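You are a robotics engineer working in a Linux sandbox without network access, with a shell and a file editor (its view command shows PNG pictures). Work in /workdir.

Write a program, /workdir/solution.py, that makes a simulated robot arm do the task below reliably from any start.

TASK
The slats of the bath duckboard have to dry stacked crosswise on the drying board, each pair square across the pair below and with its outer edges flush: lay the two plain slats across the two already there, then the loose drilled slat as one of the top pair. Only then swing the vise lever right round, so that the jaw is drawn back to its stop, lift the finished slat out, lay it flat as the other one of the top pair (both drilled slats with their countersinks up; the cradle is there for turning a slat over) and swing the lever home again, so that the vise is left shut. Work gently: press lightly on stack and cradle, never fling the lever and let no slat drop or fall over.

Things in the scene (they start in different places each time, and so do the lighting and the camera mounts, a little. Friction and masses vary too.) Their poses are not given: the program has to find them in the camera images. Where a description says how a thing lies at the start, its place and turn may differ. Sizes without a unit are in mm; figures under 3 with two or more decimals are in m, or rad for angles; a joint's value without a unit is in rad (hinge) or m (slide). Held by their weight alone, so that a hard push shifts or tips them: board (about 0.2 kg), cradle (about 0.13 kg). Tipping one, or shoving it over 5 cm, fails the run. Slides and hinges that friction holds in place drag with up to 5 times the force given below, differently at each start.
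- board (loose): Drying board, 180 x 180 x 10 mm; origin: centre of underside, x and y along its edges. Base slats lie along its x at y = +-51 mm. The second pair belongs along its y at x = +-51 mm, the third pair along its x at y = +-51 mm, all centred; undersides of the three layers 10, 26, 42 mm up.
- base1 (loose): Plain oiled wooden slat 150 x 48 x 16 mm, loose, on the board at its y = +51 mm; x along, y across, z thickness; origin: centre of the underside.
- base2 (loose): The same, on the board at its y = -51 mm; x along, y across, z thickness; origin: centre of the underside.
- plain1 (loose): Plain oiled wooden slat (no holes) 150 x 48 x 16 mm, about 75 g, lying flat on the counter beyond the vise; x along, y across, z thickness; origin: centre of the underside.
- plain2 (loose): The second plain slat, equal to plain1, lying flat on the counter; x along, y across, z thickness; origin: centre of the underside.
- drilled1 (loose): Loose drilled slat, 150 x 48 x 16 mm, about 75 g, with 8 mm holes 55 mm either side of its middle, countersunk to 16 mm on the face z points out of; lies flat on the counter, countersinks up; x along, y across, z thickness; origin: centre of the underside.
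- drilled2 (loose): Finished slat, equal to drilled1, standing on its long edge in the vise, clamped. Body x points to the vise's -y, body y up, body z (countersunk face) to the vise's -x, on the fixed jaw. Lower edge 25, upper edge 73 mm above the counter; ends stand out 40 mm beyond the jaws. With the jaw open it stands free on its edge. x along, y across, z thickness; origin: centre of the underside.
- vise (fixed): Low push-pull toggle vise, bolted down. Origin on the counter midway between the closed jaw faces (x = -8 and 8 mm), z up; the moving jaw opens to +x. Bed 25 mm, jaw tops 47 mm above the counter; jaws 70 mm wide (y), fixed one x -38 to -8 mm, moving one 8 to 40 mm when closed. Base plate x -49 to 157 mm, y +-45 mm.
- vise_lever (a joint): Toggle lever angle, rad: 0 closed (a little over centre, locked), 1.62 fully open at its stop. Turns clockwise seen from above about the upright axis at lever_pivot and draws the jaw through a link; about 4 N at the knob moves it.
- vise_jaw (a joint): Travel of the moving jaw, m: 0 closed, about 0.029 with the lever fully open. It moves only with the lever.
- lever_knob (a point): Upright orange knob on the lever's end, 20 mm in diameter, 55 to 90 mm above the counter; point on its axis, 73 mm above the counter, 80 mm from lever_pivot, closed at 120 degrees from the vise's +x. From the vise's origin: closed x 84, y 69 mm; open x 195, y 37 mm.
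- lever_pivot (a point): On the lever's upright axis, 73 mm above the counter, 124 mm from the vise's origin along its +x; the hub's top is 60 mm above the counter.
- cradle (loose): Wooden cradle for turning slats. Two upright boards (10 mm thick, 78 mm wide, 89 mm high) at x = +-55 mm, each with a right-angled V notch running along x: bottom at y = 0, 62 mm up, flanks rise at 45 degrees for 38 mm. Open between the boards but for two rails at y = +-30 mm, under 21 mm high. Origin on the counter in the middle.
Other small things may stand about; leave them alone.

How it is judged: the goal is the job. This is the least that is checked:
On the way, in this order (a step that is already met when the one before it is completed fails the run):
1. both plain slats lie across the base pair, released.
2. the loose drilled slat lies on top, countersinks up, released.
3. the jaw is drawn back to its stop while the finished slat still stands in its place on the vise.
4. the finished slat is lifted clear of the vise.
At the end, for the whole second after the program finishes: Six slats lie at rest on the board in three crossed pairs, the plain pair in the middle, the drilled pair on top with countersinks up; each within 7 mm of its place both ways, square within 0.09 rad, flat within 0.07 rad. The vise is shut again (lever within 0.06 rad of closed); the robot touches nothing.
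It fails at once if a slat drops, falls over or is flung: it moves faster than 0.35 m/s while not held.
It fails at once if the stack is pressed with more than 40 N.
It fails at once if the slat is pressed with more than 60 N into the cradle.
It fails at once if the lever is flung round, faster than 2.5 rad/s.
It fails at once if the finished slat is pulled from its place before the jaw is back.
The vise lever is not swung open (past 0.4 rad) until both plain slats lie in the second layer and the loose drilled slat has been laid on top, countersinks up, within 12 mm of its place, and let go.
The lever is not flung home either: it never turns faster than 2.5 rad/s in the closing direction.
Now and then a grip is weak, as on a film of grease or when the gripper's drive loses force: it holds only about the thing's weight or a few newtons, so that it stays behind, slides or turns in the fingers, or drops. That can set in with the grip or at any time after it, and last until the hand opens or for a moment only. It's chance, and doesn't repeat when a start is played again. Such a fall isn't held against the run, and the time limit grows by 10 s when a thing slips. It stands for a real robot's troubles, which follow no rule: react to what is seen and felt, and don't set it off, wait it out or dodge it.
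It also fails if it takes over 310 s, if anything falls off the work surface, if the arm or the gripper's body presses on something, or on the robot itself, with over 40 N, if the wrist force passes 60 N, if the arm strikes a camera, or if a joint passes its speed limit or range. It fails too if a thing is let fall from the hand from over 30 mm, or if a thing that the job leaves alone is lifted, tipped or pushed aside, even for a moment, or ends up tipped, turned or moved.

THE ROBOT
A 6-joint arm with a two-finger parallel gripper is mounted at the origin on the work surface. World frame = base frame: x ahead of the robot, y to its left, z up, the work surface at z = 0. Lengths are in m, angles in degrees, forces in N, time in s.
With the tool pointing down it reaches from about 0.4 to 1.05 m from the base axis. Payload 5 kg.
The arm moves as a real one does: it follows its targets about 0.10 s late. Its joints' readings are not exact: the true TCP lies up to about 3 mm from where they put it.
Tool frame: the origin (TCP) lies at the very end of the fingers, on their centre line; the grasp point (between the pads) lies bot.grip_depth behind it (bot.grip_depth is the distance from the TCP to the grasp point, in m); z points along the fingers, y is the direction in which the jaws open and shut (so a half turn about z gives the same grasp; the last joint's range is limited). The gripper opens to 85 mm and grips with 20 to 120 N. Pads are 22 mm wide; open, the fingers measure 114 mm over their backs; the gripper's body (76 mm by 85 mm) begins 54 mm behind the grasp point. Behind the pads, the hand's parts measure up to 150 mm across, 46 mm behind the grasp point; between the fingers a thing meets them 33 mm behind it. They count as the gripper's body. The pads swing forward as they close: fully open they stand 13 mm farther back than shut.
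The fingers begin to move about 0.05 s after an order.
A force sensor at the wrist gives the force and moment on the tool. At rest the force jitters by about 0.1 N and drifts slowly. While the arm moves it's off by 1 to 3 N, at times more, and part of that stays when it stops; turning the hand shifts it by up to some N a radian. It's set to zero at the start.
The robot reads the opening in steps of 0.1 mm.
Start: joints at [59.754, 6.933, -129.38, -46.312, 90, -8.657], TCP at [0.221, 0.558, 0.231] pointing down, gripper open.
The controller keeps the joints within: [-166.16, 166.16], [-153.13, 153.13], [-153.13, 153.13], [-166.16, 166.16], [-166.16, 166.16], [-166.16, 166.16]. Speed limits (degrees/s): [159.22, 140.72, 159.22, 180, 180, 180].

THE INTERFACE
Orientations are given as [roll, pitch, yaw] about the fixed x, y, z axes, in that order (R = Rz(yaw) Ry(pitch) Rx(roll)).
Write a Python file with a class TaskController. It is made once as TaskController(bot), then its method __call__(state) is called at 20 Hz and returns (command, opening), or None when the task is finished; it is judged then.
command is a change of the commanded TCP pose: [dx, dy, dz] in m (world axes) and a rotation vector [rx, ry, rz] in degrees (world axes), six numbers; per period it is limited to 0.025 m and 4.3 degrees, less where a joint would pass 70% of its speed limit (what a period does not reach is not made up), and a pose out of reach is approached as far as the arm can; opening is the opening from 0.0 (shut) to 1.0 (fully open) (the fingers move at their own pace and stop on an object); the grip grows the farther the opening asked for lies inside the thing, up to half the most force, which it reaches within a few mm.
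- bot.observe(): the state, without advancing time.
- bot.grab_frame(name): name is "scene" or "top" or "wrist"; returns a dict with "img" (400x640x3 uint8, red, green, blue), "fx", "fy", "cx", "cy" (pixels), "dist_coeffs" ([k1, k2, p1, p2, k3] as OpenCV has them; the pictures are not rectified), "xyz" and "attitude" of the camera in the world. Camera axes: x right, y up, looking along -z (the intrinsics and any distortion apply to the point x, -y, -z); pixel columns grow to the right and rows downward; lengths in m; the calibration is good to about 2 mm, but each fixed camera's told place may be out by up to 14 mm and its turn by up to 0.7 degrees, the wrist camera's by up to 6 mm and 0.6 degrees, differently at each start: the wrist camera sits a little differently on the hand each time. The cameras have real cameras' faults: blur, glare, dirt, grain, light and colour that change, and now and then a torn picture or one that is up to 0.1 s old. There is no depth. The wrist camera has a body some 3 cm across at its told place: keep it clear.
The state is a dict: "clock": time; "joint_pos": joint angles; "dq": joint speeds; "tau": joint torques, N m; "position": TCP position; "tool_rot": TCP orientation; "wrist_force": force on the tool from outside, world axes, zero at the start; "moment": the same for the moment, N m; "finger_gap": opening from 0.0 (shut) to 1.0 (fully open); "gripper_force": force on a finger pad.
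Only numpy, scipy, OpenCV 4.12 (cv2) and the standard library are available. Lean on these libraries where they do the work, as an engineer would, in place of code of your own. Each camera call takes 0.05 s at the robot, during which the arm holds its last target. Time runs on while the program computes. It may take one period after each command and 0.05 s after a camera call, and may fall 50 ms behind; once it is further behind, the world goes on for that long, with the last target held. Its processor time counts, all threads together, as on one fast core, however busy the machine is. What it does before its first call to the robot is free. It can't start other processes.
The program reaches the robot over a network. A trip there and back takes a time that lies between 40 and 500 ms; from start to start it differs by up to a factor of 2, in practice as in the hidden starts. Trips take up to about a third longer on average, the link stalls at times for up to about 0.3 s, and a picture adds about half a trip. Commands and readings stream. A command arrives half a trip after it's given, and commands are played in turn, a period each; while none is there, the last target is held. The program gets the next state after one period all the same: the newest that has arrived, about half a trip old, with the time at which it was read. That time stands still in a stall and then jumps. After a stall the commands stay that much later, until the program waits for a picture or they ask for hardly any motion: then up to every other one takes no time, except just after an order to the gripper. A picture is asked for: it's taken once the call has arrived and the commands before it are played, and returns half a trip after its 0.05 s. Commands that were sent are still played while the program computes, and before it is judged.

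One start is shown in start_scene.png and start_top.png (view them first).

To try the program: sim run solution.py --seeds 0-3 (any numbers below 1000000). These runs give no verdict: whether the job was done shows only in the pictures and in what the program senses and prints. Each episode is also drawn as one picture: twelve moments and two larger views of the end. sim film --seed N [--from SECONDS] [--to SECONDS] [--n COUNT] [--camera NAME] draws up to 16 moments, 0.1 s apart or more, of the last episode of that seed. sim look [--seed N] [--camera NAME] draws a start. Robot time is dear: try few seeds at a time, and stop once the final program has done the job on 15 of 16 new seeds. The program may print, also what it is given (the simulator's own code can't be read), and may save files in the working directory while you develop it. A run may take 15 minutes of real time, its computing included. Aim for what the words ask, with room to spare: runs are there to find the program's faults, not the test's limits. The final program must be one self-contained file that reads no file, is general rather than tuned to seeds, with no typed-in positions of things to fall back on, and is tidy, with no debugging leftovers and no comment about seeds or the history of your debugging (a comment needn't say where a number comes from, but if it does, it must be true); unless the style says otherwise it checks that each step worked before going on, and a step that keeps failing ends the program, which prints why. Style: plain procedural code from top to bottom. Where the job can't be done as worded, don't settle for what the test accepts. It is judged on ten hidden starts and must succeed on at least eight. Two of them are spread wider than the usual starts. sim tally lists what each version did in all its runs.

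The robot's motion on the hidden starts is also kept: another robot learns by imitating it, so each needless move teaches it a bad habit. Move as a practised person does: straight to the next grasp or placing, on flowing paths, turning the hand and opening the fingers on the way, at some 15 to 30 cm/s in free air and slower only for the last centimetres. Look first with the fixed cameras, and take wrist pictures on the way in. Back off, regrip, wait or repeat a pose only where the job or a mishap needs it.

View /workdir/start_scene.png

View /workdir/start_top.png

```bash
cd /workdir; ls -la; sim --help; sim run --help; sim look --help; sim film --help; nproc; python3 -c "import cv2,scipy,numpy;print(cv2.__version__,scipy.__version__,numpy.__version__)"; pip list 2>/dev/null
```

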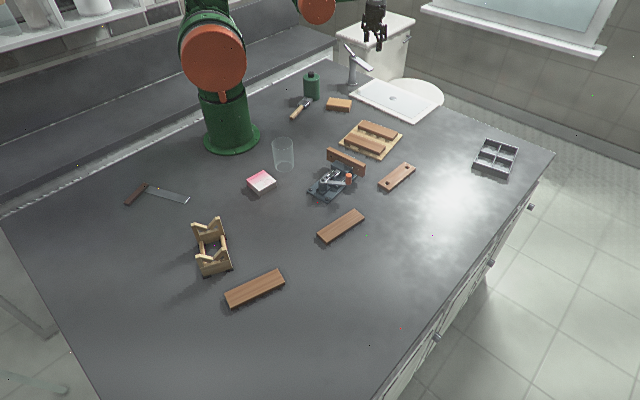

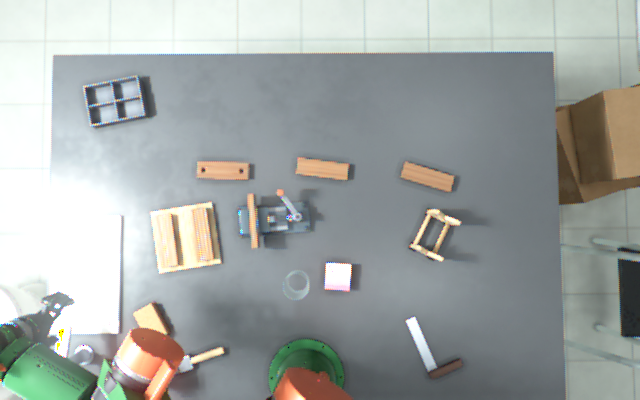

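```text
total 652
drwxr-xr-x  3 agent agent   4096 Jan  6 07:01 .
drwxr-xr-x 23 root  root    4096 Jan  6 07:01 ..
drwxr-xr-x  2 agent agent   4096 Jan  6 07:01 pics
-rw-r--r--  1 agent agent 386345 Jan  1  1970 start_scene.png
-rw-r--r--  1 agent agent 262269 Jan  1  1970 start_top.png
usage: sim [-h] {run,look,film,tally} ...

positional arguments:
  {run,look,film,tally}

options:
  -h, --help            show this help message and exit
usage: sim run [-h] [--seeds SEEDS] [--film] program

positional arguments:
  program

options:
  -h, --help     show this help message and exit
  --seeds SEEDS
  --film
usage: sim look [-h] [--seed SEED] [--camera CAMERA]

options:
  -h, --help       show this help message and exit
  --seed SEED
  --camera CAMERA
usage: sim film [-h] [--seed SEED] [--from START] [--to STOP] [--n N]
                [--camera CAMERA]

options:
  -h, --help       show this help message and exit
  --seed SEED
  --from START
  --to STOP
  --n N
  --camera CAMERA
4
4.12.0 1.16.1 2.3.5
```

```bash
cd /workdir; for s in 1 2 3 4 5 6; do sim look --seed $s --camera top; done; sim look --seed 1 --camera wrist; sim look --seed 1; ls pics; sim tally
```

```text
picture: /workdir/pics/look_1.png
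picture: /workdir/pics/look_2.png
picture: /workdir/pics/look_3.png
picture: /workdir/pics/look_4.png
picture: /workdir/pics/look_5.png
picture: /workdir/pics/look_6.png
picture: /workdir/pics/look_7.png
picture: /workdir/pics/look_8.png
look_1.png
look_2.png
look_3.png
look_4.png
look_5.png
look_6.png
look_7.png
look_8.png
no runs yet
```

```bash
cd /workdir; python3 -c "
import cv2,numpy as np
I=[cv2.imread(f'pics/look_{i}.png') for i in range(1,9)]
print([i.shape for i in I])
I=[cv2.resize(i,(640,400)) for i in I]
cv2.imwrite('m.png',np.vstack([np.hstack(I[k:k+2]) for k in range(0,8,2)]))"
```

View /workdir/m.png

```text
[(400, 640, 3), (400, 640, 3), (400, 640, 3), (400, 640, 3), (400, 640, 3), (400, 640, 3), (400, 640, 3), (400, 640, 3)]
```

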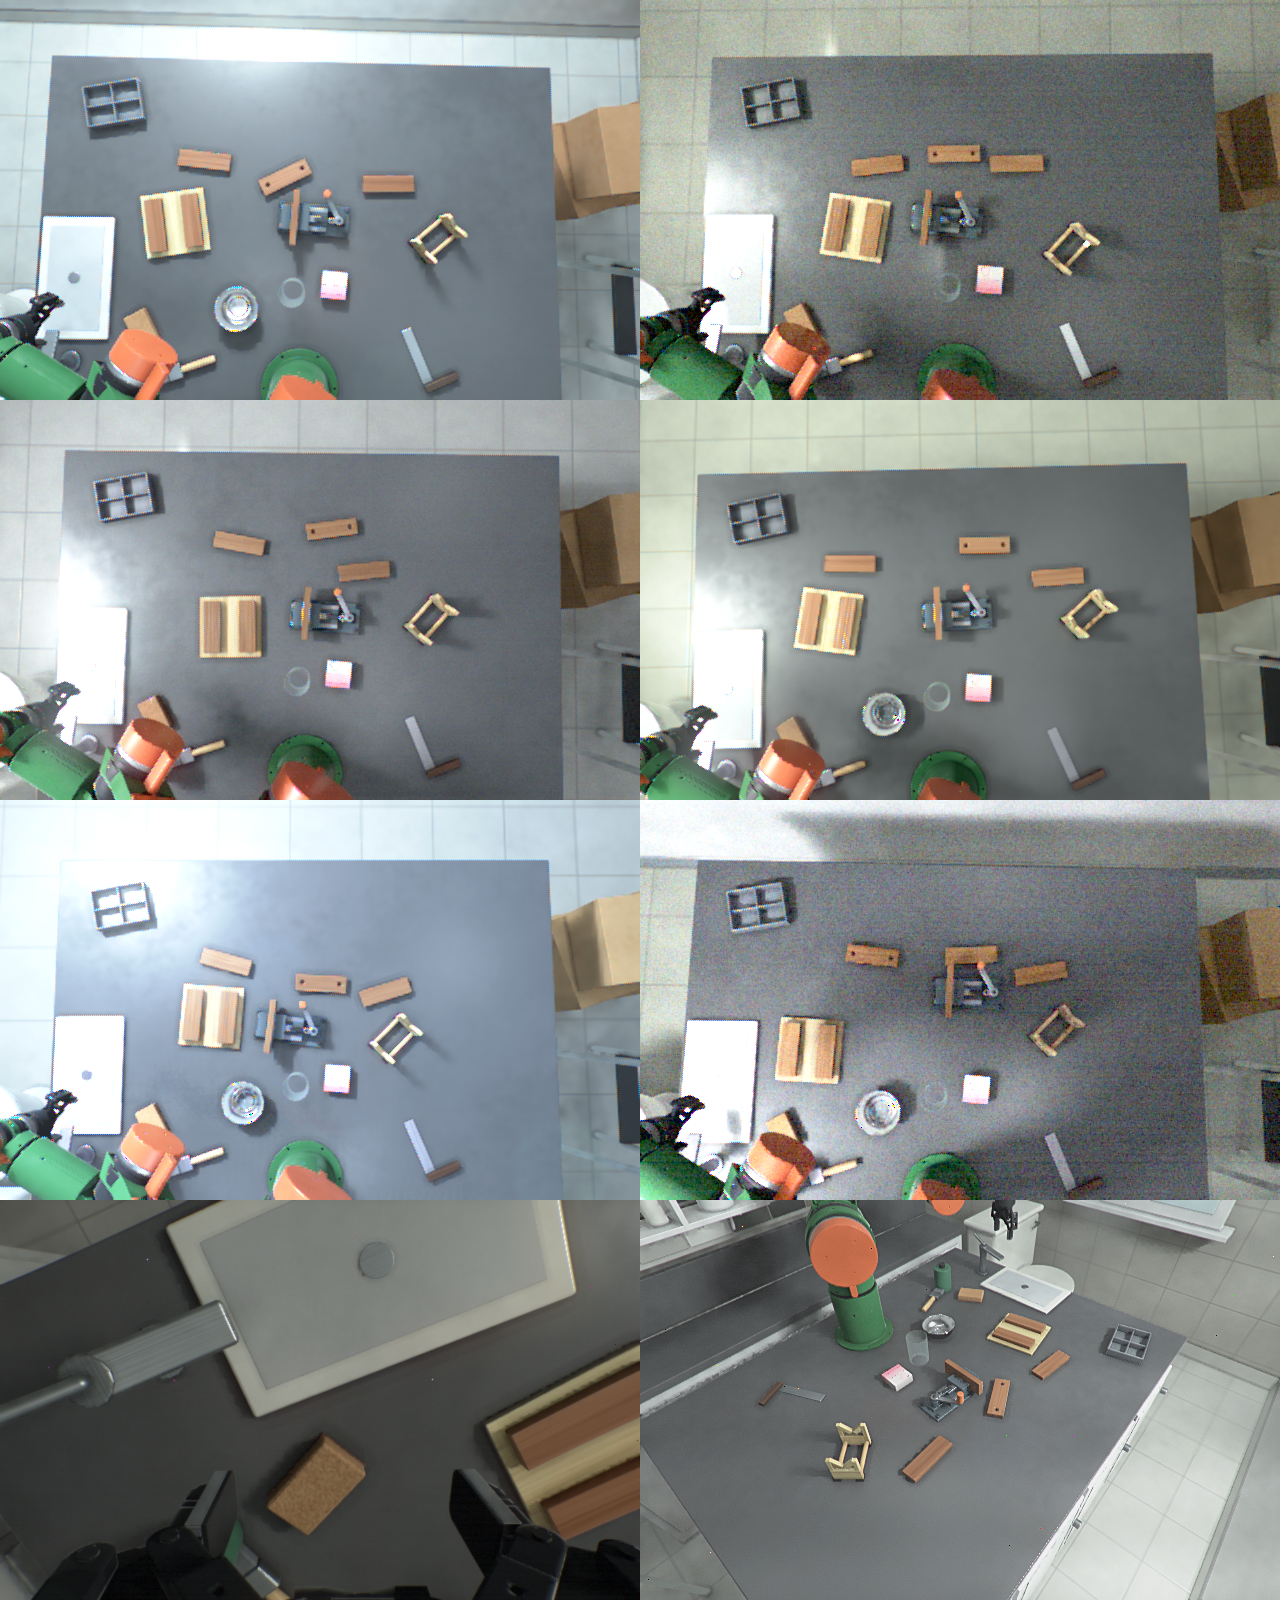

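```bash
cd /workdir; mkdir -p data dev; cat > dev/probe0.py <<'E'
import pickle, time, os, numpy as np
class TaskController:
    def __init__(s,bot): s.bot=bot; s.n=0
    def __call__(s,st):
        b=s.bot
        t=[b.observe()['clock']]
        F={}
        for n in ('top','scene','wrist'):
            F[n]=b.grab_frame(n); t.append(b.observe()['clock'])
        k=len([f for f in os.listdir('/workdir/data') if f.startswith('p0_')])
        pickle.dump((st,F),open('/workdir/data/p0_%d_%d.pkl'%(k,time.time()*1000%100000),'wb'))
        print(t,b.grip_depth)
        if k==0:
            print(st)
        for n in F: print(n,{k:(np.round(v,4)) for k,v in F[n].items() if k!='img'})
        return None
E
sim run dev/probe0.py --seeds 1-2; ls data pics
```

```text
seed 1: ran (2.17 s)
  peaks (forces smoothed over 0.04 s; joint_speed as a share of its limit): {'wrist_N': 0.03, 'joint_speed': 0.0}
  printed:
    [0.0, 0.1917, 0.5, 0.7833] 0.0187
    {'clock': 0.0, 'joint_pos': array([  59.75380527,    6.94856192, -129.41224882,  -46.30950405,
             90.0002689 ,   -8.65727997]), 'dq': array([-0.03528503,  0.03483923, -0.16717077, -0.0400616 ,  0.20548238,
            0.15178457]), 'tau': array([ 7.86001143e-03, -5.28507607e+01,  3.16434234e+01, -9.95384518e+00,
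            5.90983970e-03,  6.49271028e-03]), 'position': array([0.22060419, 0.55760361, 0.23080324]), 'tool_rot': array([-1.79992011e+02,  5.06816491e-02,  6.84110887e+01]), 'wrist_force': array([0., 0., 0.]), 'moment': array([0.01327008, 0.00884621, 0.00500031]), 'gripper_force': 0.0, 'finger_gap': 1.0004215456674472}
    top {'fx': np.float64(429.355), 'fy': np.float64(429.355), 'cx': np.float64(319.985), 'cy': np.float64(201.26), 'dist_coeffs': array([0., 0., 0., 0., 0.]), 'xyz': array([ 0.4086, -0.0134,  1.2417]), 'attitude': array([  4.9491,  -1.0888, -89.1622])}
    scene {'fx': np.float64(366.35), 'fy': np.float64(366.46), 'cx': np.float64(321.98), 'cy': np.float64(193.03), 'dist_coeffs': array([-0.0326,  0.0369, -0.0002, -0.0002, -0.0128]), 'xyz': array([ 1.0207, -0.5998,  0.8515]), 'attitude': array([42.8774,  0.5521, 40.6358])}
    wrist {'fx': np.float64(365.5778), 'fy': np.float64(366.8), 'cx': np.float64(319.5), 'cy': np.float64(199.5), 'dist_coeffs': array([-0.0415,  0.055 ,  0.    ,  0.    ,  0.    ]), 'xyz': array([0.2364, 0.6319, 0.3742]), 'attitude': array([-1.69606e+01,  4.60000e-03, -2.15769e+01])}
seed 2: ran (2.07 s)
  peaks (forces smoothed over 0.04 s; joint_speed as a share of its limit): {'wrist_N': 0.03, 'joint_speed': 0.0}
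  printed:
    [0.0, 0.1917, 0.4333, 0.7083] 0.0187
    top {'fx': np.float64(429.355), 'fy': np.float64(429.355), 'cx': np.float64(319.985), 'cy': np.float64(201.26), 'dist_coeffs': array([0., 0., 0., 0., 0.]), 'xyz': array([ 0.4135, -0.0459,  1.2519]), 'attitude': array([  4.7678,   1.8239, -89.9339])}
    scene {'fx': np.float64(366.35), 'fy': np.float64(366.46), 'cx': np.float64(321.98), 'cy': np.float64(193.03), 'dist_coeffs': array([-0.0326,  0.0369, -0.0002, -0.0002, -0.0128]), 'xyz': array([ 1.003 , -0.5902,  0.8453]), 'attitude': array([44.8701, -0.89  , 41.1654])}
    wrist {'fx': np.float64(365.5778), 'fy': np.float64(366.8), 'cx': np.float64(319.5), 'cy': np.float64(199.5), 'dist_coeffs': array([-0.0415,  0.055 ,  0.    ,  0.    ,  0.    ]), 'xyz': array([0.2364, 0.6319, 0.3742]), 'attitude': array([-1.69606e+01,  4.60000e-03, -2.15769e+01])}
2 run
data:
p0_0_71452.pkl
p0_1_71772.pkl

pics:
look_1.png
look_2.png
look_3.png
look_4.png
look_5.png
look_6.png
look_7.png
look_8.png
```

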